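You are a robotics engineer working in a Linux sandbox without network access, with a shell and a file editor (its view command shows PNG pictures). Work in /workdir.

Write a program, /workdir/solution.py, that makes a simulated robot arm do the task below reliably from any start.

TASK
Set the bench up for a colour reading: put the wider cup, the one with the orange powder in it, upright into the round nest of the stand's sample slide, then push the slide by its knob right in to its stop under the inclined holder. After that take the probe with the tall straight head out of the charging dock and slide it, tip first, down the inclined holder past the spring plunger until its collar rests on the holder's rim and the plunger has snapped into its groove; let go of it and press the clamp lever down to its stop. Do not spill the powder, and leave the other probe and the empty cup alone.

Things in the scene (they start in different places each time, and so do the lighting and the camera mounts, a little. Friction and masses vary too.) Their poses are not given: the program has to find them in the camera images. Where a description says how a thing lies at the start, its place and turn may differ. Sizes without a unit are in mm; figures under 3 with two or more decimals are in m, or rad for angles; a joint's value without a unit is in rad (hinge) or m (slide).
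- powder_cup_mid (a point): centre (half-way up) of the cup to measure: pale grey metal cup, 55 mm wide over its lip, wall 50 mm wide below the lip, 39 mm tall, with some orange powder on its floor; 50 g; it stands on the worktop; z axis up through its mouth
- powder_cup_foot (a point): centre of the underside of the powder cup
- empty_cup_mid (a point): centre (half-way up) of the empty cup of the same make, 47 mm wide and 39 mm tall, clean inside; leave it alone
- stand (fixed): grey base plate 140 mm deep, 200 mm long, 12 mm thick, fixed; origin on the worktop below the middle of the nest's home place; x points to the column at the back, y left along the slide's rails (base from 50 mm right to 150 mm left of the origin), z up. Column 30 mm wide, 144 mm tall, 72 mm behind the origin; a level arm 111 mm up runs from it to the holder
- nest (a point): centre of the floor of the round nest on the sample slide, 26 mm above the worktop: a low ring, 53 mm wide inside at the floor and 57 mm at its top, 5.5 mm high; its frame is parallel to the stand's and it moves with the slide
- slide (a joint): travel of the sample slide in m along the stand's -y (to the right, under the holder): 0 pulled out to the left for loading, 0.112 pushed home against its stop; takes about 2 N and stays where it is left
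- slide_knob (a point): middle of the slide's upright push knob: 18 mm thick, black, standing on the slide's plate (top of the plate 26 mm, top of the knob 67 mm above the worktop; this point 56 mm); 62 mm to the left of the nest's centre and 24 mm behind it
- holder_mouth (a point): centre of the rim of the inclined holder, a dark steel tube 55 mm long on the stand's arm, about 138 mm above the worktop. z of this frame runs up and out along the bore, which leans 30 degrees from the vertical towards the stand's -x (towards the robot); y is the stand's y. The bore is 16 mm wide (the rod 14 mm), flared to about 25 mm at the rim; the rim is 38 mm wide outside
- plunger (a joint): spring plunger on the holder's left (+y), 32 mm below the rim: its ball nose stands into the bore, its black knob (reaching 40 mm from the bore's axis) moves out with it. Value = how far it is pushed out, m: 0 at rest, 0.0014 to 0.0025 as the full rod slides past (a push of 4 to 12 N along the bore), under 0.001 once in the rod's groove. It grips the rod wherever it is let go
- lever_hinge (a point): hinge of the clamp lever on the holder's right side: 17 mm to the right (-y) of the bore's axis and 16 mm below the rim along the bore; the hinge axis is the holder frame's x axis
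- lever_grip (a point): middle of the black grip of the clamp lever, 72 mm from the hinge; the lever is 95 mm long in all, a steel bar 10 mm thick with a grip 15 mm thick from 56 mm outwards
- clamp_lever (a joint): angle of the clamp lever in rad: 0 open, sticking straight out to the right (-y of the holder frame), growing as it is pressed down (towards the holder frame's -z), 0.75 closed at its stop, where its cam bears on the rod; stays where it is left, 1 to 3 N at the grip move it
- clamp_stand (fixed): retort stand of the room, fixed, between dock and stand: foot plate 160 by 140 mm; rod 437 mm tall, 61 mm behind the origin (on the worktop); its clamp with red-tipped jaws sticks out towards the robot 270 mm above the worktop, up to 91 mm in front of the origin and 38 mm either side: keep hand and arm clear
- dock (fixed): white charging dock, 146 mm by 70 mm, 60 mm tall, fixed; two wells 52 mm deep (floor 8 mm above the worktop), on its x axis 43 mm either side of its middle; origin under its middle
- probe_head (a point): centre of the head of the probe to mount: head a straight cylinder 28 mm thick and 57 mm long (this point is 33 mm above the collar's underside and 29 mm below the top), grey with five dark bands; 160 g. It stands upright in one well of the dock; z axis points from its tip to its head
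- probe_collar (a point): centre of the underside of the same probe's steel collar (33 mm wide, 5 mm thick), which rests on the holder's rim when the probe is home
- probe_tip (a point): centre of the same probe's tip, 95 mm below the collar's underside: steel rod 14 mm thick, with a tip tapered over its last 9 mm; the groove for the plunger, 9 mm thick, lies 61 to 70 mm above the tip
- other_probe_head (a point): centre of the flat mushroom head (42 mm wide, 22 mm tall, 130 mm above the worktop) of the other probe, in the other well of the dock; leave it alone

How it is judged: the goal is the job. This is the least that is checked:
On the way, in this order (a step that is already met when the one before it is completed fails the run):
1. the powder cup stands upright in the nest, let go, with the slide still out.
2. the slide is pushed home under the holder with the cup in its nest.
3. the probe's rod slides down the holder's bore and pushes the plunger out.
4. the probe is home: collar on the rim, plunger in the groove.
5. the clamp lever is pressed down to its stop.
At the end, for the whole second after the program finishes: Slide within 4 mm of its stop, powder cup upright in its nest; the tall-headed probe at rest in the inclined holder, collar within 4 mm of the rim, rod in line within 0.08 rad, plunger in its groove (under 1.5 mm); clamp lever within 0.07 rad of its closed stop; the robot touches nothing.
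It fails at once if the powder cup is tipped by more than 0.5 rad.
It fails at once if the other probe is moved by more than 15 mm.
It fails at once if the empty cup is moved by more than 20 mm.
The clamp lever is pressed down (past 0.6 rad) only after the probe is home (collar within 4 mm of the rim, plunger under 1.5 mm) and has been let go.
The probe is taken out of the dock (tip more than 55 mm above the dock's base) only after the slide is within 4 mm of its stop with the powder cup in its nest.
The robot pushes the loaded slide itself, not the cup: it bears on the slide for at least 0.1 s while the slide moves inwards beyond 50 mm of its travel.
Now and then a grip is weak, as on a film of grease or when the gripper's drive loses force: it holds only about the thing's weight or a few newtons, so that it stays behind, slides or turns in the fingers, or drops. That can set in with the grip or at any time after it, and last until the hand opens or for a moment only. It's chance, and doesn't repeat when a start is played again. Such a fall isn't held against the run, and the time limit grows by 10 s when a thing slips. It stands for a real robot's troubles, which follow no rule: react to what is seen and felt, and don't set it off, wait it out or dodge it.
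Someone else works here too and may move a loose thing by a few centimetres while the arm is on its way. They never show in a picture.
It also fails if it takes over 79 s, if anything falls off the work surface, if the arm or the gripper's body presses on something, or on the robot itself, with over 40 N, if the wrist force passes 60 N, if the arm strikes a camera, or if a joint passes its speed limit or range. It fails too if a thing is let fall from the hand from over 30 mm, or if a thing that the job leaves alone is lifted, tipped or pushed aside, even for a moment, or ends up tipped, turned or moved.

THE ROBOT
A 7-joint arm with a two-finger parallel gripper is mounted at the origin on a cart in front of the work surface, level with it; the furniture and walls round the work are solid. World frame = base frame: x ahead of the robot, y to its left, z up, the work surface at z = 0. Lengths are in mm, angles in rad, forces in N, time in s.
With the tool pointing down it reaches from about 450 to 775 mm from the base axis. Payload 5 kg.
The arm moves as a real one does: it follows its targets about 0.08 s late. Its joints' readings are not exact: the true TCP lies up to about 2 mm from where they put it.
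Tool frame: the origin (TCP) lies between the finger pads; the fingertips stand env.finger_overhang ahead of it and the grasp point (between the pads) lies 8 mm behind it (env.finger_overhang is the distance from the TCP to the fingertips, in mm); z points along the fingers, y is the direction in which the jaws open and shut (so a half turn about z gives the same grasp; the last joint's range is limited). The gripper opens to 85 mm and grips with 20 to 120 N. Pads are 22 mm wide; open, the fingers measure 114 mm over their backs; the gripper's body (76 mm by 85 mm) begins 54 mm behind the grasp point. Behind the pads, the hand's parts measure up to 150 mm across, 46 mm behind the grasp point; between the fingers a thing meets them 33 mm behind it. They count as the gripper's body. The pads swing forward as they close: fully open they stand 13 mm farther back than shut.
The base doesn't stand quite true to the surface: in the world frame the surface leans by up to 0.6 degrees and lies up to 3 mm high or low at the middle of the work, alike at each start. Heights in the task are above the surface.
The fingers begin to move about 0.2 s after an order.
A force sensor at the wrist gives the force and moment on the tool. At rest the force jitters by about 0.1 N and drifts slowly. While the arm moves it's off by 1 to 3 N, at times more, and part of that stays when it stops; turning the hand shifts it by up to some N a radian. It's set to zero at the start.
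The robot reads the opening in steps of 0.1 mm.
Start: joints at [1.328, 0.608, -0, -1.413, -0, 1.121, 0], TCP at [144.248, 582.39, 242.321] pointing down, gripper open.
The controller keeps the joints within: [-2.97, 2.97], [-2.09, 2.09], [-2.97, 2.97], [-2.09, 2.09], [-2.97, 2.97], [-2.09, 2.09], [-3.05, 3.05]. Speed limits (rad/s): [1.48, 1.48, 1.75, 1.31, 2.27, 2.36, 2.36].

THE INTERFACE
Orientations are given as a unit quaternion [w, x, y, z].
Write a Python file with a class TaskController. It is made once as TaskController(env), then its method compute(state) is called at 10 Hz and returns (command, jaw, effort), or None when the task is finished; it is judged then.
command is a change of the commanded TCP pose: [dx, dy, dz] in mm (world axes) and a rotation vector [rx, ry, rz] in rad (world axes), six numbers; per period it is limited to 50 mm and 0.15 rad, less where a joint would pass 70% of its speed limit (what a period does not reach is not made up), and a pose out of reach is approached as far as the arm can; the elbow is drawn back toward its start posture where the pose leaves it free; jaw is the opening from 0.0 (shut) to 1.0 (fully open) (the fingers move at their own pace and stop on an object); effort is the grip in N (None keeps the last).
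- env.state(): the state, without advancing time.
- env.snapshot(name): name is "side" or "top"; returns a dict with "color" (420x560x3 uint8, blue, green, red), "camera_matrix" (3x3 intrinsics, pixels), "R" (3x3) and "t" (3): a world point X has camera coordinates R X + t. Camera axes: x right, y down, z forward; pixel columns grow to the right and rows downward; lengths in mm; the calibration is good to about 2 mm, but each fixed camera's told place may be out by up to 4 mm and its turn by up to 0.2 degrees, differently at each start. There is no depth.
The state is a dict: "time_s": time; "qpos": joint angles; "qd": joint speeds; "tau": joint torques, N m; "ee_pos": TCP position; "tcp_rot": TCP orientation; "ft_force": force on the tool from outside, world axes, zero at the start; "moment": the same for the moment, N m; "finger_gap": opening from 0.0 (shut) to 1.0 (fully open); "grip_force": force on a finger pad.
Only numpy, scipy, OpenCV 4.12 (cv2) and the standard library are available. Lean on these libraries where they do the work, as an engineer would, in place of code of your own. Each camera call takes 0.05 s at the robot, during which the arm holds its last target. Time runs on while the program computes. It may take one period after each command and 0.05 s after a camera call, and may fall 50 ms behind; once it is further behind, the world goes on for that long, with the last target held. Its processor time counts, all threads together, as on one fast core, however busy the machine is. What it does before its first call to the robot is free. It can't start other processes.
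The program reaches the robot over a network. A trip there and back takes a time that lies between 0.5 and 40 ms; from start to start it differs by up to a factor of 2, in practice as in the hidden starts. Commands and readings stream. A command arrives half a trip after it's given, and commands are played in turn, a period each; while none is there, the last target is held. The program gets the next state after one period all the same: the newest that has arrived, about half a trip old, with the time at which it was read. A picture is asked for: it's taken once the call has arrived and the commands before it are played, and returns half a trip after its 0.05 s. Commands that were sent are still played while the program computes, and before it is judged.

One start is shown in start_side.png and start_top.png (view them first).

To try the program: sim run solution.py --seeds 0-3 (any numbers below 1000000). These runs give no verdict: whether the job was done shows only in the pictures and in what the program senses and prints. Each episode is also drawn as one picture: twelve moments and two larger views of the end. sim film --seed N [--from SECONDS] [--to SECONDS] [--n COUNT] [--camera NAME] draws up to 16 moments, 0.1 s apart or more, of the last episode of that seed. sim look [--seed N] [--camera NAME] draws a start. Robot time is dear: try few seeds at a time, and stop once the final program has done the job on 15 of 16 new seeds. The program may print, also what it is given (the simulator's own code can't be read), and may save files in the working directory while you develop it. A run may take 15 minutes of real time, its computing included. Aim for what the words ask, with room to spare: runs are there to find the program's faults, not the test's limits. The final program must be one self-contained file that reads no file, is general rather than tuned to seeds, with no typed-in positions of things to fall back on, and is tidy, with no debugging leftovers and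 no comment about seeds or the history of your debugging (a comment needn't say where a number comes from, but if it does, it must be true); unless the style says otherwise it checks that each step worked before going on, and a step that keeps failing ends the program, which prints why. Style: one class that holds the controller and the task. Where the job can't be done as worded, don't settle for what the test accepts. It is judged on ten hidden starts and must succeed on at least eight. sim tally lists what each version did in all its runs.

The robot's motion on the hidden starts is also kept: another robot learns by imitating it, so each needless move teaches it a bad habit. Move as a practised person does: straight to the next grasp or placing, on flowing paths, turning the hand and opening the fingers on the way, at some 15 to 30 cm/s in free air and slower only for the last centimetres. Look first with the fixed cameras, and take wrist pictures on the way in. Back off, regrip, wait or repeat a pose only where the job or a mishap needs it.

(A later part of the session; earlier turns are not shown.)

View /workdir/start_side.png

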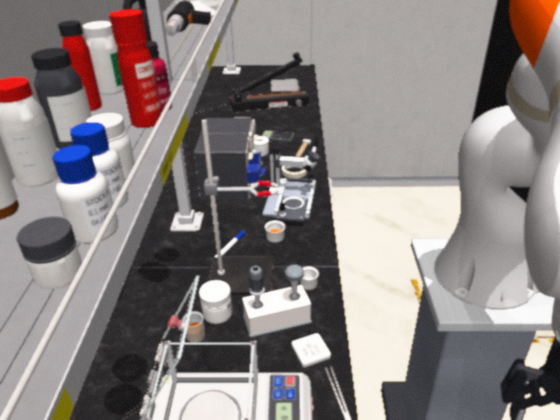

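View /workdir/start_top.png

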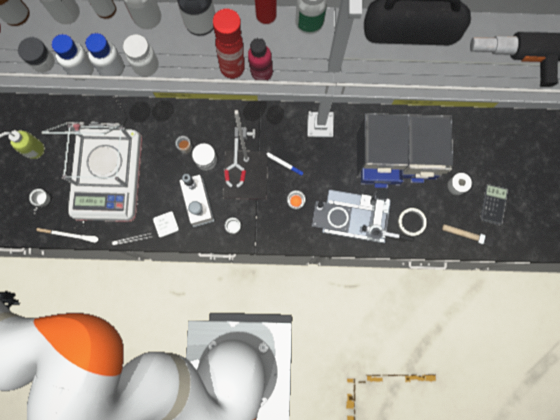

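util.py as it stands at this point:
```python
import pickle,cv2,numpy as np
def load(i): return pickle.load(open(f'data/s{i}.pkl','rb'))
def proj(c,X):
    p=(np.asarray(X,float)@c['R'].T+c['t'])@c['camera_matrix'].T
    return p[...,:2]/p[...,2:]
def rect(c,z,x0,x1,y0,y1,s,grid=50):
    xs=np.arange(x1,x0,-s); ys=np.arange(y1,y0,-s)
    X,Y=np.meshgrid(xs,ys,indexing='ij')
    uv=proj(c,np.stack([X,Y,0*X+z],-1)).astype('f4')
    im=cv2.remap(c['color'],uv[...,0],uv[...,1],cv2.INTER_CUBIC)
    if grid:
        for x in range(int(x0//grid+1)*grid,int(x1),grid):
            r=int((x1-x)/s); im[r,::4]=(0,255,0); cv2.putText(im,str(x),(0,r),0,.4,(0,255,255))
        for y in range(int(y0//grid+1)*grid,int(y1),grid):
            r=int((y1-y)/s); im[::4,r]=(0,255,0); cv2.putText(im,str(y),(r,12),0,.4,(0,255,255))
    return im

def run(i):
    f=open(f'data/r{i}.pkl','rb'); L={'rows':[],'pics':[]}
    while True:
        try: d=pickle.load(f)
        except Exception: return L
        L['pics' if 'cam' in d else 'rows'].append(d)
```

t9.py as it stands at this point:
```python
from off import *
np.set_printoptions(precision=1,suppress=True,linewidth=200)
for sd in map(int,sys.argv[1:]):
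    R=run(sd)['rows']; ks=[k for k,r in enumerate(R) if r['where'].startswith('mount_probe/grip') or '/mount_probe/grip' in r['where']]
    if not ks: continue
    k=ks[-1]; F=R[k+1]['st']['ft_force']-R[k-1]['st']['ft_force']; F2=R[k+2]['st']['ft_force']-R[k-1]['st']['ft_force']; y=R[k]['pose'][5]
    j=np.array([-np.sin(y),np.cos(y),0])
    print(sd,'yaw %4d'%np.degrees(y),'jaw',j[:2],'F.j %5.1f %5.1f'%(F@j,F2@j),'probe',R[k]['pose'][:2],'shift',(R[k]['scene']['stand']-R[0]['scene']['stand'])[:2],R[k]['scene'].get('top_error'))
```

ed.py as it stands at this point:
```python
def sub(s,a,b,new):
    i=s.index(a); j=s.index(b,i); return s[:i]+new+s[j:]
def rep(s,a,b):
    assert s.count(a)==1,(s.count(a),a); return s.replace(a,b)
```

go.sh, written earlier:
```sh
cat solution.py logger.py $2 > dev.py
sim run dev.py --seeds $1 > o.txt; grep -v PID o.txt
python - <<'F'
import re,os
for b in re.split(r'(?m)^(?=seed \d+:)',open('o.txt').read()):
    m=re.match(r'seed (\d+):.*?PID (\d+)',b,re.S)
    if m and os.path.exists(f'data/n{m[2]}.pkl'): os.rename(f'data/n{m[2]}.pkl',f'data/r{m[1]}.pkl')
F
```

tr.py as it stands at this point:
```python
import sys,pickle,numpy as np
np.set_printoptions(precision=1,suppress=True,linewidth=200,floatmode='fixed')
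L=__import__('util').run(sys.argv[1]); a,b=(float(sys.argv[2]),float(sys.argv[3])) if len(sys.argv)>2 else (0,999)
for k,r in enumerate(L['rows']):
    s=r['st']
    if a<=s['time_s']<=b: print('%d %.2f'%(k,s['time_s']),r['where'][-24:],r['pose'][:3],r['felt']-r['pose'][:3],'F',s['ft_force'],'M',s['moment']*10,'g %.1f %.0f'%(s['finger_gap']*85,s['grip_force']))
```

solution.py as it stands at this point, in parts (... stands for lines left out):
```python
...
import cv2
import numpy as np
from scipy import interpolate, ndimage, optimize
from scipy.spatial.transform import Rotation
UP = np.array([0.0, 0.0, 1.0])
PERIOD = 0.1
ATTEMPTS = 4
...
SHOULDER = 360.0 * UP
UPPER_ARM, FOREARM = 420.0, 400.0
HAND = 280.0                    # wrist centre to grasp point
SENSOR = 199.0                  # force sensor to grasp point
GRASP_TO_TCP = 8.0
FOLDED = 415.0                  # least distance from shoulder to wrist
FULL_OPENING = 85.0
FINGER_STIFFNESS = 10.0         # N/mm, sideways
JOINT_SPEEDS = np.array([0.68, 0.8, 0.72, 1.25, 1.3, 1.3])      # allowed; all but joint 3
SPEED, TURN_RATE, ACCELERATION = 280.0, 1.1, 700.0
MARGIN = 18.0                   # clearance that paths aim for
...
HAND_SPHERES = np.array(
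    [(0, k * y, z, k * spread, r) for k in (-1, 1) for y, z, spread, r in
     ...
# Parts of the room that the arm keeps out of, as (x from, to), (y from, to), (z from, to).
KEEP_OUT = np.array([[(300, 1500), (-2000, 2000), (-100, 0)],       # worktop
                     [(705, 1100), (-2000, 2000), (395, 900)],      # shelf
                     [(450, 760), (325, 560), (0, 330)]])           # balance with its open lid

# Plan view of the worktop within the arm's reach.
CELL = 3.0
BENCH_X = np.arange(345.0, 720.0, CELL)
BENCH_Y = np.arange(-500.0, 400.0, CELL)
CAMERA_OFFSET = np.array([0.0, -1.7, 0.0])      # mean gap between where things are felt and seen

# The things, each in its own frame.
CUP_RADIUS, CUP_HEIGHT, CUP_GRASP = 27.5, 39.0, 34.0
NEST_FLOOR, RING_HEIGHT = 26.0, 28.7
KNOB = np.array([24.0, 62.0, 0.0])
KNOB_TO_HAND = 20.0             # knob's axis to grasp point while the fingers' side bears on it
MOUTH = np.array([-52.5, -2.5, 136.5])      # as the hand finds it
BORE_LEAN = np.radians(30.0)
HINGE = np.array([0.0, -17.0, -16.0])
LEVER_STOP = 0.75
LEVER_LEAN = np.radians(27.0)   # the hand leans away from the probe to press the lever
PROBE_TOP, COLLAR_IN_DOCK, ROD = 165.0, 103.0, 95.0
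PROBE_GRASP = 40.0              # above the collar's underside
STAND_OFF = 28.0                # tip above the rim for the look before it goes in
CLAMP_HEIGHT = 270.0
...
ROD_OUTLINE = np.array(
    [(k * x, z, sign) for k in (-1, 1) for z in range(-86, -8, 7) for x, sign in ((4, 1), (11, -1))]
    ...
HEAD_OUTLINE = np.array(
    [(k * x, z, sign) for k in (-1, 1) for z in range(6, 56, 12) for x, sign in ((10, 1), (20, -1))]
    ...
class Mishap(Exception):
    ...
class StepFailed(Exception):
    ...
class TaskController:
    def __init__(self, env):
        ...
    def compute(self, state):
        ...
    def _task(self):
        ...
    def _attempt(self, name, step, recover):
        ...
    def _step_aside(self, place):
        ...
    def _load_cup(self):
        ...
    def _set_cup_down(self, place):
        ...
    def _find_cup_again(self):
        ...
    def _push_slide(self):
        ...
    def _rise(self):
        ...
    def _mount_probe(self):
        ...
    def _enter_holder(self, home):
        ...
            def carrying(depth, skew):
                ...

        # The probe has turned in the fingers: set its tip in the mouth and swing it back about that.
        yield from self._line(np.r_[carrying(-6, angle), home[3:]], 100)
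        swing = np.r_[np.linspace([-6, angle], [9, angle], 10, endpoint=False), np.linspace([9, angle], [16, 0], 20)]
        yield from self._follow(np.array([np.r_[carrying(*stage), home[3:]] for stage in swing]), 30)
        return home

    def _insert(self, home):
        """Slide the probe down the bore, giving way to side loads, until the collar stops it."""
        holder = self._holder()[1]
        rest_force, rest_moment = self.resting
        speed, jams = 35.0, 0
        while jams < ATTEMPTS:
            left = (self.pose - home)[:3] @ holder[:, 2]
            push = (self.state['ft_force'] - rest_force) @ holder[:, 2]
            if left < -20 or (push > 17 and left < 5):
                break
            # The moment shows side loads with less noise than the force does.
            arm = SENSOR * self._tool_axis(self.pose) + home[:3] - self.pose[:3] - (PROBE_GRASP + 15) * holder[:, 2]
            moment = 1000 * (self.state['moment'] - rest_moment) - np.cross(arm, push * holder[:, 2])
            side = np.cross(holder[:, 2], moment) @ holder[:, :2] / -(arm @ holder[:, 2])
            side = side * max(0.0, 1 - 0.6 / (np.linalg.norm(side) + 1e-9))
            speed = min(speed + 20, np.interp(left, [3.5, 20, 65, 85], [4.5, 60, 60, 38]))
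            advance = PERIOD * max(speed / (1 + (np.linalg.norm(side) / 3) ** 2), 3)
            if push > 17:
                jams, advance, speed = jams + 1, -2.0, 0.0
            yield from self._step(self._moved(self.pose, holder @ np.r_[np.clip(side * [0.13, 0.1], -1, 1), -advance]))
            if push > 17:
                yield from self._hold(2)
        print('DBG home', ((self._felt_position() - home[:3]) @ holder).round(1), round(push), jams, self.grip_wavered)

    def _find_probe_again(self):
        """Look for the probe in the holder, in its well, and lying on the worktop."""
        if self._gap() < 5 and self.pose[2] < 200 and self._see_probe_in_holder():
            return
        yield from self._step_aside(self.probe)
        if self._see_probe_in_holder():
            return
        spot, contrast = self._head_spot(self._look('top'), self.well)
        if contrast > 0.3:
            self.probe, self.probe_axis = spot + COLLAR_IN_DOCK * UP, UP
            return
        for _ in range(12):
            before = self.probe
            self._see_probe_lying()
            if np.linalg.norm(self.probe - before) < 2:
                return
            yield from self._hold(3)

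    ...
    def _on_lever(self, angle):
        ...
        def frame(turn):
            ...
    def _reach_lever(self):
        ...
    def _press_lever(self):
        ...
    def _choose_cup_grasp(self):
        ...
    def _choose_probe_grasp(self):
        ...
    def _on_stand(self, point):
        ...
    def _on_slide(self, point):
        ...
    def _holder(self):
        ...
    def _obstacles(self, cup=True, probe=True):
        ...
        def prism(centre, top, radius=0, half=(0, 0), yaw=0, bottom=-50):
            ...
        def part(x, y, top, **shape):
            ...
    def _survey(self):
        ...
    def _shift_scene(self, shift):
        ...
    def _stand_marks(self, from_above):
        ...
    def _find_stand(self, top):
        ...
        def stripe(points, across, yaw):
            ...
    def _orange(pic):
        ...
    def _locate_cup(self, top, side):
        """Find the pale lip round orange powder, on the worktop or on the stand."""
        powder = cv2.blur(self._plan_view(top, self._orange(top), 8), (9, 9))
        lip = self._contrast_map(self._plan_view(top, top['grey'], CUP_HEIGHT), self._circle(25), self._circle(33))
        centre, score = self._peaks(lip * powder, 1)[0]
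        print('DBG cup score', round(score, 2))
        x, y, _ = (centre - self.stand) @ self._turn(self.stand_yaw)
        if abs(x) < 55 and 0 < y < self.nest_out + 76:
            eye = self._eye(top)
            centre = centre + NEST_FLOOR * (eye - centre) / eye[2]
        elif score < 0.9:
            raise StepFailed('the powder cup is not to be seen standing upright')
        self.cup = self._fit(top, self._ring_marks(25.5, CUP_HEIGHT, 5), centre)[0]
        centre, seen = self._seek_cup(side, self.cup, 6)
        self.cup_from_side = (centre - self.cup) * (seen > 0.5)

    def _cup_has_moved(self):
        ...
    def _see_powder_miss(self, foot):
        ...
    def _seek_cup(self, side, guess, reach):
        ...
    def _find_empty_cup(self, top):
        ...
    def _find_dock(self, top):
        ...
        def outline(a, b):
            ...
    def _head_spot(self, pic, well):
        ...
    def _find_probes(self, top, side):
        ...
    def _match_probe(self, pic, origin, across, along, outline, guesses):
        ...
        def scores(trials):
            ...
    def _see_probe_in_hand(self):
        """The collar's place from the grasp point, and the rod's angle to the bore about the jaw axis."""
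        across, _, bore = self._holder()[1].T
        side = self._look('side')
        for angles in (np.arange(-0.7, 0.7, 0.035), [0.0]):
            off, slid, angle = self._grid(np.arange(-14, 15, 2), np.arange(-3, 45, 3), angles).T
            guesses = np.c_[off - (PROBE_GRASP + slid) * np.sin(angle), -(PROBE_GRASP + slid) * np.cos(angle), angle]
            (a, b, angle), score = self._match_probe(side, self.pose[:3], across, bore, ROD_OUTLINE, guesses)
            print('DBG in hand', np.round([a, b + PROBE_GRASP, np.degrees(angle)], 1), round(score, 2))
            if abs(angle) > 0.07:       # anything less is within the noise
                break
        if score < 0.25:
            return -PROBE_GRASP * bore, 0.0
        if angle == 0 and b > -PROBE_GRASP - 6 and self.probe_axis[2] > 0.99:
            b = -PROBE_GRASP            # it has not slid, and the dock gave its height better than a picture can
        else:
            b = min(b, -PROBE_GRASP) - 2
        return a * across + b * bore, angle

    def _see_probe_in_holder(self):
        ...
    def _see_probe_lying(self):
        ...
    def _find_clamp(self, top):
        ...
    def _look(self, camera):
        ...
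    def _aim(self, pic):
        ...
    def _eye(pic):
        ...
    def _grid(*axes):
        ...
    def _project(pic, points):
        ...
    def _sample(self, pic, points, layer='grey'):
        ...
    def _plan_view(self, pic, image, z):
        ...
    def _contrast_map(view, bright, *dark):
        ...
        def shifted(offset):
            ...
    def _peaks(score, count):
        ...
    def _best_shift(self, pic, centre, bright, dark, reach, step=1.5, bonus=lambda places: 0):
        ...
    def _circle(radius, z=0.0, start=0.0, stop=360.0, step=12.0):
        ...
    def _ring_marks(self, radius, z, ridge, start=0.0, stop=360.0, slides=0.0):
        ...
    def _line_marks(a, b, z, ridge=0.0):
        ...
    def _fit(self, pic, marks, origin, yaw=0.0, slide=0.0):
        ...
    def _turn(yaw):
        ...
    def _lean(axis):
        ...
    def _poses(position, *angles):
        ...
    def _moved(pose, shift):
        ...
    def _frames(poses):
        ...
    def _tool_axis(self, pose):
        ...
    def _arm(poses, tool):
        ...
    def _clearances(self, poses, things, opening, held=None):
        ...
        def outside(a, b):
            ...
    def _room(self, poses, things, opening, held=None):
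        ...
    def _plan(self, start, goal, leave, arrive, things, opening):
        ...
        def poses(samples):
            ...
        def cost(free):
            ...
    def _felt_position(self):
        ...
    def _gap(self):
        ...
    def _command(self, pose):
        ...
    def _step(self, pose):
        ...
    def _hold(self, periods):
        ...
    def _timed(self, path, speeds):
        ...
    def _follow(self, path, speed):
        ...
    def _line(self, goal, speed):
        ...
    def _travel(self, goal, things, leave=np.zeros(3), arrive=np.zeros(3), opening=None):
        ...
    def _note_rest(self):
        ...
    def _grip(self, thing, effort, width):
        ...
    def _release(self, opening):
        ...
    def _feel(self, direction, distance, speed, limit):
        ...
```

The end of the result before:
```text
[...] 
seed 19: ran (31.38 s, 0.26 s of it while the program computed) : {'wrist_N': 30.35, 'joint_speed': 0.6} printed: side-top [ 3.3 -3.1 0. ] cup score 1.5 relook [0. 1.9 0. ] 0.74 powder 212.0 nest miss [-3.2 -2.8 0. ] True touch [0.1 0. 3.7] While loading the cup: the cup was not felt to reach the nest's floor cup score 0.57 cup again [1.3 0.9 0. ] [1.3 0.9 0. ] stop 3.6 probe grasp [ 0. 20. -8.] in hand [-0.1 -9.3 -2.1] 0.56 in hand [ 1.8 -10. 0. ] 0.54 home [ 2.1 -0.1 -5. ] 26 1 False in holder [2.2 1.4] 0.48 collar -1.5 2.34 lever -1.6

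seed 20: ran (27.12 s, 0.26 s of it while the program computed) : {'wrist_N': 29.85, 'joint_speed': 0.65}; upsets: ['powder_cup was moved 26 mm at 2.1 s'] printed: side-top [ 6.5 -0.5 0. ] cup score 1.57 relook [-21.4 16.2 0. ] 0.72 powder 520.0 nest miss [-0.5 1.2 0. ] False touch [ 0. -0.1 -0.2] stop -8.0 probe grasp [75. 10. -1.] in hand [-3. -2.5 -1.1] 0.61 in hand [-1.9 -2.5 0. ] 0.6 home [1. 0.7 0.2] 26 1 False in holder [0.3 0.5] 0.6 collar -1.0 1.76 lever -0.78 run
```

```bash
cd /workdir; cat > tr.py <<'E'
import sys,numpy as np
from util import run
from scipy.spatial.transform import Rotation as Ro
np.set_printoptions(precision=1,suppress=True,linewidth=200,floatmode='fixed')
L=run(sys.argv[1]); pat=sys.argv[2] if len(sys.argv)>2 else ''
import re; r0=None
for k,r in enumerate(L['rows']):
    s=r['st']; w=r['where'].replace('attempt/','').replace('/step','')
    if not re.search(pat,w): continue
    if 'insert' in w:
        H=Ro.from_euler('ZY',[float(r['scene']['stand_yaw']),-np.pi/6]).as_matrix(); m=r['scene']['stand']+Ro.from_euler('z',float(r['scene']['stand_yaw'])).apply([-52.5,-2.5,136.5])
        r0=r0 or s
        print('%.1f'%s['time_s'],(r['pose'][:3]-m)@H-[0,0,40],'F',(s['ft_force']-r0['ft_force'])@H,'M',(s['moment']-r0['moment'])@H*10,'g %.1f %.0f'%(s['finger_gap']*85,s['grip_force']))
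    else: print('%.1f'%s['time_s'],w[-26:],r['pose'][:3],'F',s['ft_force'],'M',s['moment']*10,'g %.1f %.0f'%(s['finger_gap']*85,s['grip_force']))
E
python tr.py 13 'mount_probe/(travel|grip|enter|insert|rel)' | tail -n +26 | cut -c1-130; python tr.py 17 insert; python tr.py 19 insert;  python tr.py 19 'mount_probe/travel' | tail -36 | awk '{print $1,$(NF-1),$NF}' | tr '\n' ';'; python t9.py 13 14 15 16 17 18 19 20
```

```text
13.2 mount_probe/travel [488.4 193.0 146.3] F [2.1 1.1 0.1] M [-0.1 -1.8 -0.5] g 52.0 0
13.3 mount_probe/travel [487.8 193.0 143.0] F [1.6 2.1 0.0] M [-0.1 -1.7 -0.5] g 52.0 0
13.4 mount_probe/grip/hold [487.8 193.0 143.0] F [ 1.8  1.9 -0.6] M [-0.1 -1.9 -0.4] g 52.0 0
13.5 mount_probe/grip/hold [487.8 193.0 143.0] F [ 1.9  1.6 -0.7] M [-0.1 -1.7 -0.5] g 52.0 0
13.6 mount_probe/grip/hold [487.8 193.0 143.0] F [2.3 1.6 0.1] M [-0.1 -1.8 -0.5] g 52.0 0
13.7 mount_probe/grip/hold [487.8 193.0 143.0] F [2.4 1.6 0.3] M [-0.1 -1.8 -0.4] g 40.0 0
13.8 mount_probe/travel [487.8 193.0 146.4] F [2.5 0.7 3.6] M [-3.0 -0.8 -0.1] g 26.9 27
13.9 mount_probe/travel [487.8 193.0 156.3] F [ 2.4  1.7 -2.1] M [-0.1 -2.5 -0.5] g 26.9 26
14.0 mount_probe/travel [487.8 193.0 172.0] F [ 2.2  1.7 -2.7] M [-0.2 -2.6 -0.5] g 26.9 26
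14.1 mount_probe/travel [487.8 193.0 188.6] F [ 1.8  1.7 -2.1] M [-0.1 -2.6 -0.4] g 26.9 26
14.2 mount_probe/travel [487.8 193.0 205.0] F [ 2.4  2.6 -2.3] M [-0.1 -2.6 -0.5] g 26.9 26
14.3 mount_probe/travel [487.1 190.1 217.6] F [ 2.2  1.7 -2.2] M [-0.2 -2.5 -0.4] g 26.9 26
14.4 mount_probe/travel [484.0 177.1 227.6] F [ 3.5  2.1 -1.1] M [ 0.3 -2.5 -0.5] g 26.9 26
14.5 mount_probe/travel [478.8 155.5 235.3] F [ 3.1  3.0 -1.7] M [ 1.1 -2.8 -0.7] g 26.9 26
14.6 mount_probe/travel [472.6 129.7 241.2] F [ 3.8  3.5 -1.7] M [ 1.1 -2.6 -0.7] g 26.9 26
14.7 mount_probe/travel [466.3 103.6 246.3] F [ 2.9  2.4 -1.6] M [ 0.5 -2.1 -0.6] g 26.9 26
14.8 mount_probe/travel [460.1  77.5 250.9] F [ 2.4  2.5 -1.4] M [-0.0 -1.7 -0.5] g 26.9 26
14.9 mount_probe/travel [453.7  51.3 255.2] F [ 1.5  1.8 -2.1] M [ 0.1 -1.4 -0.6] g 26.9 26
15.0 mount_probe/travel [447.4  25.1 259.2] F [ 3.1  1.0 -2.3] M [ 0.2 -1.0 -0.4] g 26.9 25
15.1 mount_probe/travel [441.1  -1.1 263.2] F [ 1.9  0.3 -1.3] M [ 0.0 -0.7 -0.5] g 27.2 16
15.2 mount_probe/travel [434.8 -27.4 267.0] F [ 1.6  2.0 -1.1] M [ 0.1 -0.2 -0.5] g 25.9 70
15.3 mount_probe/travel [428.4 -53.6 270.8] F [ 2.3  1.0 -0.9] M [ 0.1  0.0 -0.5] g 25.9 70
15.4 mount_probe/travel [422.3 -79.2 274.4] F [ 2.4  2.6 -0.8] M [ 0.2  0.7 -0.6] g 25.9 70
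15.5 mount_probe/travel [ 416.4 -103.7  277.8] F [ 2.7  1.4 -1.8] M [ 0.2  1.0 -0.5] g 25.9 70
15.6 mount_probe/travel [ 410.8 -127.4  281.0] F [ 0.7  1.2 -1.6] M [ 0.2  1.2 -0.6] g 25.9 70
15.7 mount_probe/travel [ 405.3 -150.5  284.0] F [ 1.8  0.6 -1.3] M [ 0.2  1.8 -0.5] g 25.9 70
15.8 mount_probe/travel [ 399.9 -173.2  286.8] F [ 2.4  1.6 -1.5] M [ 0.3  2.1 -0.5] g 25.9 70
15.9 mount_probe/travel [ 394.7 -195.7  289.5] F [ 1.1  1.5 -2.1] M [ 0.4  2.3 -0.5] g 25.9 70
16.0 mount_probe/travel [ 389.6 -218.3  291.8] F [ 1.3  2.2 -2.3] M [ 0.5  2.8 -0.6] g 25.9 70
16.1 mount_probe/travel [ 384.6 -241.1  293.8] F [ 1.8  2.0 -0.8] M [ 0.5  3.3 -0.5] g 25.9 70
16.2 mount_probe/travel [ 380.0 -264.5  295.0] F [ 2.2  0.7 -2.2] M [ 0.6  3.6 -0.5] g 25.9 70
16.3 mount_probe/travel [ 377.7 -283.6  293.6] F [ 1.1  1.8 -2.0] M [ 0.6  4.0 -0.4] g 25.9 70
16.4 mount_probe/travel [ 378.9 -295.1  288.2] F [ 0.9  0.8 -1.7] M [ 0.1  4.6 -0.7] g 25.9 70
16.5 mount_probe/travel [ 382.9 -297.9  280.5] F [ 0.0  0.3 -0.9] M [-0.4  5.1 -0.9] g 25.9 70
16.6 mount_probe/travel [ 384.6 -298.0  277.7] F [ 0.2 -0.3 -1.3] M [-0.5  5.3 -0.9] g 25.9 70
16.7 nt_probe/enter_holder/hold [ 384.6 -298.0  277.7] F [ 1.7  1.7 -2.0] M [ 0.3  5.1 -0.7] g 25.9 70
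16.8 e/enter_holder/line/follow [ 386.0 -298.1  275.2] F [ 1.3  1.5 -2.1] M [ 0.6  5.0 -0.5] g 25.9 70
17.0 e/enter_holder/line/follow [ 390.0 -298.5  268.1] F [ 0.9  1.8 -1.3] M [ 0.6  5.0 -0.5] g 25.9 70
17.1 e/enter_holder/line/follow [ 394.0 -298.9  261.1] F [ 0.4  1.9 -1.1] M [ 0.6  5.0 -0.6] g 25.9 70
17.2 e/enter_holder/line/follow [ 395.4 -299.0  258.6] F [ 0.6  1.8 -1.3] M [ 0.6  5.2 -0.5] g 25.9 70
17.3 [-0.1  0.0 97.2] F [0.0 0.0 0.0] M [0.0 0.0 0.0] g 25.9 70
17.4 [-0.1  0.0 93.4] F [-0.1 -0.4  0.8] M [-0.1  0.0  0.0] g 25.9 70
17.5 [-0.1  0.0 89.6] F [-0.2 -0.5  0.9] M [-0.1  0.1  0.0] g 25.9 70
17.6 [-0.1  0.0 85.8] F [-0.1 -0.4  0.8] M [-0.1  0.0 -0.0] g 25.9 70
17.7 [-0.1  0.0 82.0] F [ 0.1 -0.3  0.6] M [-0.2 -0.0  0.1] g 25.9 70
17.8 [ 0.1  0.0 79.1] F [ 2.4 -0.5  3.1] M [ 1.6 -7.4 -0.1] g 25.9 70
17.9 [ 0.6  0.2 77.1] F [3.4 1.1 4.8] M [  4.9 -10.7  -0.6] g 25.9 70
18.0 [ 1.0  0.3 75.2] F [3.6 1.1 1.8] M [  4.9 -12.4  -0.5] g 25.9 70
18.1 [ 1.4  0.4 72.7] F [3.6 0.8 1.5] M [  3.4 -10.8  -0.3] g 25.9 70
18.2 [ 1.6  0.4 69.5] F [ 2.5 -0.1  1.6] M [ 2.2 -8.8 -0.2] g 25.9 70
18.3 [ 1.9  0.5 65.5] F [2.3 0.3 1.4] M [ 1.7 -7.3 -0.3] g 25.9 70
18.4 [ 2.1  0.5 60.7] F [1.6 0.6 1.6] M [ 1.2 -6.1 -0.1] g 25.9 70
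18.5 [ 2.2  0.5 55.5] F [ 1.7 -0.4  0.8] M [ 1.1 -5.2 -0.0] g 25.9 70
18.6 [ 2.4  0.6 50.4] F [ 2.2 -1.5  0.8] M [ 1.4 -5.5 -0.1] g 25.9 70
18.7 [ 2.6  0.5 46.2] F [ 2.1 -1.9  3.7] M [-4.2 -5.3  0.5] g 25.9 70
18.8 [ 2.8  0.4 41.7] F [ 2.2 -1.9  3.8] M [-3.6 -4.8  0.5] g 25.9 70
18.9 [ 2.9  0.3 36.7] F [ 1.8 -1.6  3.5] M [-2.6 -4.1  0.3] g 25.9 70
19.0 [ 3.0  0.4 30.9] F [ 0.7 -0.1  5.4] M [ 2.7 -0.1 -0.1] g 25.9 70
19.1 [ 3.0  0.4 25.3] F [0.6 0.3 5.9] M [ 3.5  0.7 -0.2] g 25.9 70
19.2 [ 3.0  0.5 19.4] F [0.5 0.4 5.6] M [ 2.8  1.0 -0.1] g 25.9 70
19.3 [ 3.0  0.5 13.7] F [0.9 0.1 6.7] M [ 2.1  1.3 -0.2] g 25.9 70
19.4 [3.1 0.5 9.8] F [-0.1  0.5  5.4] M [ 2.1  1.3 -0.1] g 25.9 70
19.5 [3.1 0.6 7.3] F [ 0.1 -0.3  4.7] M [ 1.7  1.1 -0.1] g 25.9 70
19.6 [3.1 0.7 5.8] F [-0.2  1.6  2.4] M [ 4.6  0.4 -0.6] g 25.9 70
19.7 [3.1 0.7 4.6] F [-0.1  0.3  2.8] M [ 2.3  0.5 -0.3] g 25.9 70
19.8 [3.1 0.7 3.8] F [-0.2 -0.6  3.7] M [0.9 1.1 0.0] g 25.9 70
19.9 [3.0 0.7 3.2] F [-1.4  0.1 14.2] M [ 1.9  7.3 -0.1] g 25.9 71
20.0 mount_probe/release [ 446.3 -303.0  176.2] F [-26.7   8.8  41.2] M [13.7 28.6  4.0] g 25.9 75
20.1 mount_probe/release/hold [ 446.3 -303.0  176.2] F [-22.8   8.1  35.1] M [13.2 24.9  3.9] g 25.9 75
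20.2 mount_probe/release/hold [ 446.3 -303.0  176.2] F [-9.2  4.3 14.7] M [ 6.9 12.9  1.8] g 25.9 72
17.5 [-1.4 -0.0 97.2] F [0.0 0.0 0.0] M [0.0 0.0 0.0] g 27.0 27
17.6 [-1.4 -0.0 93.4] F [-0.6 -0.4  1.4] M [-0.1 -0.2 -0.2] g 27.0 27
17.7 [-1.4 -0.0 89.6] F [-0.3  0.0  1.6] M [-0.1 -0.1 -0.1] g 27.0 27
17.8 [-1.4 -0.0 85.8] F [ 0.4 -0.5  0.7] M [ 0.1 -0.1 -0.1] g 27.0 27
17.9 [-1.4 -0.0 82.0] F [-0.2 -0.1  1.0] M [-0.1 -0.1  0.0] g 27.0 27
18.0 [-1.4 -0.0 77.9] F [ 0.2 -0.4  0.5] M [ 0.0 -0.1 -0.1] g 27.0 27
18.1 [-1.4 -0.0 73.3] F [ 0.3 -0.6  1.1] M [ 0.0 -0.1 -0.0] g 27.0 27
18.2 [-1.4  0.0 68.2] F [ 0.4 -0.9  1.5] M [ 0.1 -2.9 -0.1] g 27.0 27
18.3 [-1.3  0.0 62.9] F [ 1.2 -0.7  1.1] M [ 0.1 -4.5 -0.0] g 27.0 27
18.4 [-1.2  0.0 57.5] F [ 0.9 -0.1  1.5] M [ 0.1 -5.1 -0.1] g 27.0 27
18.5 [-1.0  0.0 52.3] F [ 1.7 -0.2  1.7] M [ 0.0 -5.4 -0.1] g 27.0 27
18.6 [-0.8 -0.1 48.1] F [ 2.3 -1.5  3.4] M [-3.9 -7.1 -0.2] g 27.0 28
18.7 [-0.6 -0.1 43.1] F [ 1.6 -1.1  2.0] M [-0.0 -6.0 -0.0] g 27.0 27
18.8 [-0.4 -0.1 38.2] F [ 1.3 -1.7  1.7] M [-0.5 -5.9 -0.2] g 27.0 27
18.9 [-0.3 -0.1 33.2] F [ 1.8 -1.6  1.2] M [-0.4 -5.8  0.0] g 27.0 27
19.0 [ 0.2  0.2 35.2] F [ 6.2  3.5 34.8] M [ 10.6 -11.6   0.0] g 27.0 31
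19.1 [ 0.2  0.2 35.2] F [ 4.8 -0.3  0.2] M [-0.4 -9.9 -0.0] g 27.0 27
19.2 [ 0.2  0.2 35.2] F [ 3.7 -1.5 -6.2] M [-4.3 -6.8 -0.0] g 27.0 27
19.3 [ 0.4  0.1 33.8] F [ 3.4 -1.7 -6.2] M [-4.5 -6.6 -0.2] g 27.0 27
19.4 [ 0.6  0.1 30.2] F [ 2.6 -0.3  8.7] M [ 0.3 -4.5 -0.1] g 27.0 28
19.5 [ 0.6  0.1 24.3] F [2.1 0.6 8.6] M [ 1.8 -2.1 -0.1] g 27.0 28
19.6 [ 0.6  0.2 18.4] F [2.1 0.7 9.2] M [ 2.1 -1.6  0.0] g 27.0 28
19.7 [ 0.6  0.2 13.0] F [1.7 0.4 8.2] M [ 1.2 -1.0  0.0] g 27.0 28
19.8 [0.6 0.2 9.3] F [ 0.7 -0.0  7.3] M [ 1.1 -0.5 -0.1] g 27.0 28
19.9 [0.6 0.2 6.9] F [ 1.0 -0.2  6.8] M [ 0.9 -1.2  0.0] g 27.0 28
20.0 [0.8 0.2 5.6] F [ 2.4 -0.3  7.6] M [ 0.8 -5.4 -0.1] g 27.0 28
20.1 [1.1 0.2 4.8] F [3.3 0.1 7.6] M [ 0.5 -5.9 -0.1] g 27.0 28
20.2 [1.2 0.2 4.0] F [2.7 0.0 6.8] M [ 0.2 -3.8 -0.1] g 27.0 28
20.3 [1.2 0.2 3.4] F [1.8 0.2 5.5] M [ 0.4 -2.2  0.0] g 27.0 28
20.4 [1.2 0.2 2.9] F [ 1.7 -0.3  4.7] M [ 0.1 -1.2 -0.1] g 27.0 28
20.5 [1.2 0.2 2.5] F [ 1.1 -0.2  4.9] M [-0.4 -0.8 -0.1] g 27.0 28
20.6 [1.2 0.2 2.0] F [ 1.5 -0.4  4.6] M [-0.7 -0.7  0.0] g 27.0 28
20.7 [1.2 0.2 1.6] F [ 1.4 -0.2  4.0] M [-0.8 -0.8 -0.1] g 27.0 28
20.8 [1.2 0.2 1.1] F [ 1.7 -0.1  4.1] M [-0.9 -1.0 -0.0] g 27.0 28
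20.9 [1.2 0.2 0.7] F [ 1.7 -0.3  3.9] M [-0.7 -1.2 -0.1] g 27.0 28
21.0 [1.2 0.2 0.2] F [ 1.5 -0.3  3.8] M [-0.7 -1.2  0.0] g 27.0 28
21.1 [ 1.2  0.2 -0.2] F [ 1.8 -0.3  4.8] M [-0.1 -1.1 -0.0] g 27.0 28
21.2 [ 1.2  0.2 -0.7] F [ 1.6 -0.3  5.9] M [ 0.1 -0.8 -0.0] g 27.0 28
21.5 [ -1.8  -0.0 109.2] F [0.0 0.0 0.0] M [0.0 0.0 0.0] g 26.9 24
21.6 [ -1.8  -0.0 105.4] F [-0.2 -0.2  0.9] M [-0.1  0.2  0.0] g 26.9 24
21.7 [ -1.8  -0.0 101.6] F [0.1 0.4 0.4] M [-0.0  0.0 -0.0] g 26.9 24
21.8 [-1.8 -0.0 97.8] F [-0.5  0.0  0.6] M [-0.1  0.0 -0.0] g 26.9 24
21.9 [-1.8 -0.0 94.0] F [ 0.2 -0.1  0.9] M [-0.1  0.0 -0.0] g 26.9 24
22.0 [-1.8 -0.0 89.9] F [ 0.6 -0.4  1.0] M [-0.0  0.0 -0.0] g 26.9 24
22.1 [-1.8 -0.0 85.3] F [-0.1  0.3  0.5] M [-0.1  0.1 -0.0] g 26.9 24
22.2 [-1.8 -0.0 80.2] F [ 0.5 -0.3  0.4] M [-0.1  0.0 -0.0] g 26.9 24
22.3 [-1.8 -0.0 74.5] F [0.1 0.5 1.2] M [-0.0 -0.9  0.0] g 26.9 24
22.4 [-1.7  0.0 68.7] F [ 1.1 -0.5  1.1] M [-0.0 -2.5 -0.1] g 26.9 25
22.5 [-1.6  0.0 62.9] F [0.9 0.2 1.1] M [-0.0 -2.9 -0.1] g 26.9 25
22.6 [-1.6  0.0 57.2] F [1.5 0.2 1.4] M [-0.0 -3.2 -0.0] g 26.9 25
22.7 [-1.5  0.0 51.3] F [1.1 0.9 2.4] M [ 0.1 -1.5 -0.3] g 26.9 25
22.8 [-1.4 -0.0 45.9] F [1.6 0.7 3.5] M [-2.0 -1.8  0.1] g 26.9 25
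22.9 [-1.2 -0.1 40.7] F [ 2.3 -0.5  3.6] M [-1.9 -2.2  0.1] g 26.9 25
23.0 [-0.8 -0.0 42.7] F [ 5.6  1.5 22.3] M [ 2.4  3.5 -0.7] g 26.9 27
23.1 [-0.8 -0.0 42.7] F [5.0 0.7 1.8] M [ 1.0 -8.6 -0.5] g 26.9 25
23.2 [-0.8 -0.0 42.7] F [ 3.3  0.0 -3.7] M [-0.8 -8.8  0.1] g 26.9 24
23.3 [-0.6 -0.0 41.1] F [ 2.9 -0.0 -3.1] M [-0.8 -8.0 -0.0] g 26.9 24
23.4 [-0.3 -0.0 38.1] F [2.9 0.4 7.4] M [ 0.1 -1.3 -0.2] g 26.9 25
23.5 [-0.2  0.0 33.2] F [2.4 0.6 7.3] M [ 1.2 -0.3 -0.4] g 26.9 25
23.6 [-0.1  0.0 27.5] F [1.4 0.3 6.8] M [ 1.0  1.2 -0.2] g 26.9 25
23.7 [-0.1  0.0 23.0] F [ 0.9 -0.4  6.6] M [ 0.2  2.4 -0.0] g 26.9 25
23.8 [-0.0  0.0 20.0] F [ 0.6 -0.9  6.5] M [-1.2  3.2  0.4] g 26.9 25
23.9 [-0.0  0.0 18.1] F [ 0.9 -0.4  5.2] M [-1.6  3.0  0.5] g 26.9 25
24.0 [-0.0  0.0 16.7] F [ 0.5 -0.1  5.9] M [-1.2  2.9  0.3] g 26.9 25
24.1 [-0.0  0.0 15.9] F [ 1.1 -0.6  5.2] M [-0.8  1.7  0.2] g 26.9 25
24.2 [ 0.0  0.0 15.3] F [1.4 0.0 5.2] M [-0.3  1.0  0.1] g 26.9 25
24.3 [ 0.1  0.0 14.9] F [1.5 0.2 4.9] M [-0.5  0.8  0.1] g 26.9 25
24.4 [ 0.1 -0.0 14.4] F [ 1.1 -0.6  4.3] M [-1.4  1.5  0.4] g 26.9 25
24.5 [ 0.1 -0.0 14.0] F [ 0.9 -0.6  4.6] M [-1.0  1.6  0.3] g 26.9 25
24.6 [ 0.1 -0.0 13.5] F [ 0.9 -0.3  4.9] M [-0.6  2.0  0.2] g 26.9 25
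24.7 [ 0.1 -0.0 13.1] F [ 1.2 -0.1  4.9] M [-0.6  2.1  0.1] g 26.9 25
24.8 [ 0.1 -0.0 12.6] F [ 1.4 -0.0  5.1] M [-0.3  1.7  0.1] g 26.9 25
24.9 [ 0.1 -0.0 12.2] F [1.3 0.0 4.8] M [-0.2  1.3  0.1] g 26.9 25
25.0 [ 0.2 -0.0 11.7] F [1.4 0.3 4.7] M [-0.2  1.0  0.1] g 26.9 25
25.1 [ 0.2 -0.0 11.3] F [ 1.1 -0.1  3.9] M [-1.1  1.0  0.3] g 26.9 25
25.2 [ 0.2 -0.0 10.8] F [ 1.1 -0.1  3.1] M [-1.0  1.1  0.2] g 26.9 25
25.3 [ 0.2 -0.0 10.4] F [1.0 0.3 3.5] M [-0.2  1.1  0.1] g 26.9 25
25.4 [ 0.2 -0.0  9.9] F [0.9 0.3 4.0] M [-0.2  1.2  0.1] g 26.9 25
25.5 [ 0.2 -0.0  9.5] F [0.9 0.3 3.6] M [ 0.1  0.7 -0.1] g 26.9 25
25.6 [ 0.2 -0.0  9.0] F [1.1 0.1 3.0] M [ 0.3  0.1 -0.0] g 26.9 25
25.7 [ 0.3 -0.0  8.6] F [ 1.0 -0.0  2.5] M [ 0.2 -0.0  0.0] g 26.9 25
25.8 [ 0.3 -0.0  8.1] F [ 1.0 -0.3  2.1] M [-0.8  0.1  0.3] g 26.9 25
25.9 [ 0.3 -0.0  7.7] F [ 0.7 -0.2  1.8] M [-0.5 -0.0  0.2] g 26.9 25
26.0 [ 0.3 -0.0  7.2] F [ 1.0 -0.0  2.4] M [ 0.0 -0.1  0.0] g 26.9 25
26.1 [ 0.3 -0.0  6.8] F [1.1 0.3 3.7] M [ 0.5  0.6 -0.1] g 26.9 25
26.2 [ 0.3 -0.0  6.3] F [1.6 0.3 4.2] M [ 0.6  1.0 -0.2] g 26.9 25
17.0 52.0 0;17.1 52.0 0;17.2 52.0 0;17.3 52.0 0;17.4 52.0 0;17.5 52.0 0;17.6 52.0 0;17.7 52.0 0;18.2 27.0 28;18.3 27.0 26;18.4 27.0 24;18.5 26.9 24;18.6 26.9 24;18.7 26.9 24;18.8 26.9 24;18.9 26.9 24;19.0 26.9 24;19.1 26.9 24;19.2 26.9 24;19.3 26.9 24;19.4 26.9 24;19.5 26.9 24;19.6 26.9 24;19.7 26.9 24;19.8 26.9 24;19.9 26.9 24;20.0 26.9 24;20.1 26.9 24;20.2 26.9 24;20.3 26.9 24;20.4 26.9 24;20.5 26.9 24;20.6 26.9 24;20.7 26.9 24;20.8 26.9 24;20.9 26.9 24;13 yaw    0 jaw [-0.  1.] F.j  -0.9   0.2 probe [487.8 193. ] shift [1.6 1.4] None
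14 yaw   14 jaw [-0.3  1. ] F.j  -2.2  -0.6 probe [514.8 163.5] shift [ 0.9 -2.6] None
15 yaw    0 jaw [-0.  1.] F.j   0.5  -0.4 probe [510.7 154.1] shift [ 3.5 -1.5] None
16 yaw    0 jaw [-0.  1.] F.j  -0.1   0.2 probe [513.8 138.4] shift [0.8 4.8] None
17 yaw    0 jaw [-0.  1.] F.j  -0.9  -0.3 probe [528.6 180.2] shift [2.7 1.4] None
18 yaw    0 jaw [-0.  1.] F.j   0.2   0.0 probe [531.3 164.8] shift [ 1.  -3.4] None
19 yaw    0 jaw [-0.  1.] F.j   0.5  -0.0 probe [475.  157.9] shift [-0.5 -3.5] None
20 yaw   75 jaw [-1.   0.3] F.j  -0.5  -0.8 probe [587.5 160.3] shift [-0.3  8.1] None
```

```bash
cd /workdir; python - <<'E'
from ed import *
s=open('solution.py').read()
s=rep(s,"[-52.5, -2.5, 136.5]","[-50.6, -2.3, 137.6]")
s=rep(s,"np.arange(345.0, 720.0, CELL)","np.arange(345.0, 680.0, CELL)")
s=sub(s,"    def _insert(self","    def _find_probe_again",'''    def _insert(self, home):
        """Slide the probe down the bore, giving way to side loads, until the collar stops it."""
        holder = self._holder()[1]
        bore = holder[:, 2]
        rest_force, rest_moment = self.resting
        speed, jams, pushes = 35.0, 0, []
        while jams < ATTEMPTS:
            left = (self.pose - home)[:3] @ bore
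            slow_from = 9.0 if self.grip_wavered else 4.0
            push = (self.state['ft_force'] - rest_force) @ bore
            pushes.append(push)
            stopped = push > min(18, np.median(pushes[-6:]) + 8)
            if left < -22 or (stopped and left < slow_from + 1):
                break
            # The moment shows side loads with less noise than the force does.
            arm = SENSOR * self._tool_axis(self.pose) - (left + PROBE_GRASP + 15) * bore
            moment = 1000 * (self.state['moment'] - rest_moment) - np.cross(arm, push * bore)
            side = np.cross(moment, bore) @ holder[:, :2] / (arm @ bore)
            load = np.linalg.norm(side) + 1e-9
            give = np.clip(side * max(0.0, 1 - 0.3 / load) * [0.22, 0.13], -1, 1)
            speed = min(speed + 15, np.interp(left, [slow_from, slow_from + 15, 65, 85], [4.5, 48, 48, 38]))
            advance = PERIOD * max(speed / (1 + (load / 2) ** 2), 3)
            if push > 18:
                jams, advance, speed = jams + 1, -2.0, 0.0
            yield from self._step(self._moved(self.pose, holder @ np.r_[give, -advance]))
            if push > 18:
                yield from self._hold(2)
        print('DBG home', ((self._felt_position() - home[:3]) @ holder).round(1), round(push), jams, self.grip_wavered)

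''')
s=sub(s,"        for angles in (np.arange(-0.7","        if score < 0.25:\n            return -PROBE",'''
        def match(angles):
            off, slid, angle = self._grid(np.arange(-14, 15, 2), np.arange(-3, 45, 3), angles).T
            guesses = np.c_[off - (PROBE_GRASP + slid) * np.sin(angle), -(PROBE_GRASP + slid) * np.cos(angle), angle]
            return self._match_probe(side, self.pose[:3], across, bore, ROD_OUTLINE, guesses)

        straight, turned = match([0.0]), match(np.arange(-0.7, 0.7, 0.035))
        (a, b, angle), score = turned if turned[1] > 1.13 * straight[1] else straight
        print('DBG in hand', [(np.round([a, b + PROBE_GRASP, np.degrees(angle)], 1).tolist(), round(float(score), 2)) for (a, b, angle), score in (straight, turned)])
''')
s=rep(s,"""        powder = cv2.blur(self._plan_view(top, self._orange(top), 8), (9, 9))
""","""        orange = self._plan_view(top, self._orange(top), 8)
        powder = np.clip(cv2.blur(orange, (9, 9)) - 2 * cv2.blur(orange, (31, 31)), 0, None)     # small patches only
""")
s=rep(s,"elif score < 0.9:","elif score < 0.5:")
open('solution.py','w').write(s)
E
cat > inj.py <<'E'

_L = TaskController
class TaskController(_L):
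    MODE = None
    def _task(s):
        s.once = set()
        yield from super()._task()
    def first(s, k):
        if k in s.once or k not in s.MODE: return False
        s.once.add(k); print('INJECT', k); return True
    def _set_cup_down(s, place):
        if s.first('ringy'): place = s._moved(place, [0, 6.5, 0])
        if s.first('ringx'): place = s._moved(place, [-6, 0, 0])
        if s.first('ringloose'): place = s._moved(place, [0, 7, 0]); s.grip_wavered = True
        yield from super()._set_cup_down(place)
    def _choose_probe_grasp(s):
        g, h = super()._choose_probe_grasp()
        if s.first('turn+'): g[6] += .3
        if s.first('turn-'): g[6] -= .2
        if s.first('slid'): g[2] += 14
        if s.first('miss'): g[2] += 50
        if s.first('lay'): g[5], g[6] = np.radians(110), np.radians(60); s.once.add('laying')
        return g, h
    def _grip(s, thing, e, w):
        yield from super()._grip(thing, e, w)
        if thing == 'cup' and s.first('cupdown'):
            yield from s._line(s._moved(s.pose, [0, -25, 6]), 80); s.cup = s.pose[:3] * [1, 1, 0]; s.held = None
            raise Mishap('injected')
        if 'laying' in s.once:
            s.once.discard('laying'); h = np.array([np.cos(s.H), np.sin(s.H), 0])
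            g = np.r_[s.AT, 70, s._lean(h), s.H + np.pi, np.radians(60)]
            yield from s._travel(g, s._obstacles(), leave=70 * UP)
            yield from s._line(s._moved(g, -45 * UP), 60); print('laid', (g[:3] - 40 * h).round(), np.degrees(s.H))
            s.probe = g[:3] * [1, 1, 0]; s.held = None
            raise Mishap('injected')
    def _insert(s, home):
        if s.first('early'): home = s._moved(home, 50 * s._holder()[1][:, 2])
        yield from super()._insert(home)
E
cat > gi.sh <<'E'
cp inj.py i2.py; echo "TaskController.MODE=$2; $3" >> i2.py
bash go.sh $1 i2.py | grep -v drawn | sed 's/DBG //' | tr -d '\n' | sed 's/seed /\n\nseed /g; s/  */ /g; s/peaks ([^)]*)//g'; echo
E
bash gi.sh 21 "['ringy','turn+']"; bash gi.sh 22 "['ringx','turn-','early']"; bash gi.sh 23 "['cupdown','ringloose','slid']"
```

```text


seed 21: stopped at 28.37 s: the arm or the gripper's body pressed on something with over 40 N (arm wrist2 on reagent_rack_c5) (28.37 s, 0.17 s of it while the program computed) : {'wrist_N': 26.79, 'joint_speed': 0.53} printed: side-top [-9.7 -2.3 0. ] cup score 1.12 relook [ 0.1 -0.1 0. ] 0.82 powder 517.0 nest miss [ 1.6 -0.6 0. ] False INJECT ringy touch [ 0. -0.1 4.5] contact [ 6.1 -0.7 0. ] [-0.9 -1.2 4.1] touch [ 0.2 -0.2 4.6] contact [-2.8 -8.8 0. ] [ 0.6 -1.3 5.8] touch [ 0. -0.1 5.3] contact [ 2.1 27.4 -0. ] [-0.8 -1.8 4.8] touch [ 0.1 -0.1 3.7] contact [-22.3 16. 0. ] [ 0.9 -1.7 6.4] While loading the cup: the cup was not felt to reach the nest's floor cup score 0.51 cup again [-1.2 6.1 -0. ] [-1.2 6.1 -0. ] relook [-0.5 1.9 0. ] 0.37 powder 516.0 nest miss [-0.1 1.1 0. ] False touch [ 0. -0. -1.1] stop 1.2 INJECT turn+ probe grasp [ 0. 22. -7.]1 run


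seed 22: ran (41.11 s, 0.12 s of it while the program computed) : {'wrist_N': 30.64, 'joint_speed': 0.55} printed: side-top [-0.1 1.8 0. ] cup score 1.17 relook [-1. 1.1 0. ] 0.43 powder 316.0 nest miss [2.3 4.3 0. ] False INJECT ringx touch [ 0.2 -0.1 3. ] contact [-18.5 -4.3 0. ] [ 1.7 -0.5 7.9] touch [ 0. -0. -0.3] stop -2.9 INJECT turn- probe grasp [ 0. -11. 0.] in hand [([-17.4, 7.3, 0.0], 0.36), ([-10.4, -6.7, 10.2], 0.6)] in hand [([-3.5, -5.9, 0.0], 0.45), ([-0.1, -4.8, 4.1], 0.5)] INJECT early home [ 3.2 1.8 -23.4] 3 0 False in holder [-0.1 24.6] 0.61 collar 20.109375 1.62 While mounting the probe: the probe is not home in holder [-0.2 25.2] 0.63 collar 20.159912109375 1.48 probe grasp [0. 0. 0.] home [ 7. 0.6 -7.5] 25 0 False in holder [-2.5 -1.1] 0.39 collar -0.5 2.28 lever -0.31 run


seed 23: stopped at 34.63 s: the force at the wrist passed 60 N (34.63 s, 0.38 s of it while the program computed) : {'wrist_N': 60.79, 'joint_speed': 0.6}; upsets: ['powder_cup was moved 27 mm at 2.2 s'] printed: side-top [-0.8 4. 0. ] cup score 1.26 relook [21. 16.7 0. ] 0.87 INJECT cupdown While loading the cup: injected cup score 1.24 cup again [-66.3 202.8 -26. ] [-65.9 202.9 -26. ] relook [-0. -0.3 0. ] 0.79 powder 181.0 nest miss [-0.6 -0.3 0. ] False INJECT ringloose touch [ 0. -0.1 5.1] While loading the cup: the cup was not felt to reach the nest's floor cup score 0.67 cup again [-0.3 2.5 0. ] [-0.3 2.5 0. ] relook [-0.6 5.6 0. ] 0.35 powder 162.0 nest miss [-0.8 2.2 0. ] False touch [0. 0. 0.4] stop -2.2 INJECT slid probe grasp [ 0. 10. -8.] in hand [([-4.8, -8.9, 0.0], 0.51), ([-0.8, -8.6, 4.2], 0.57)]1 run
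```

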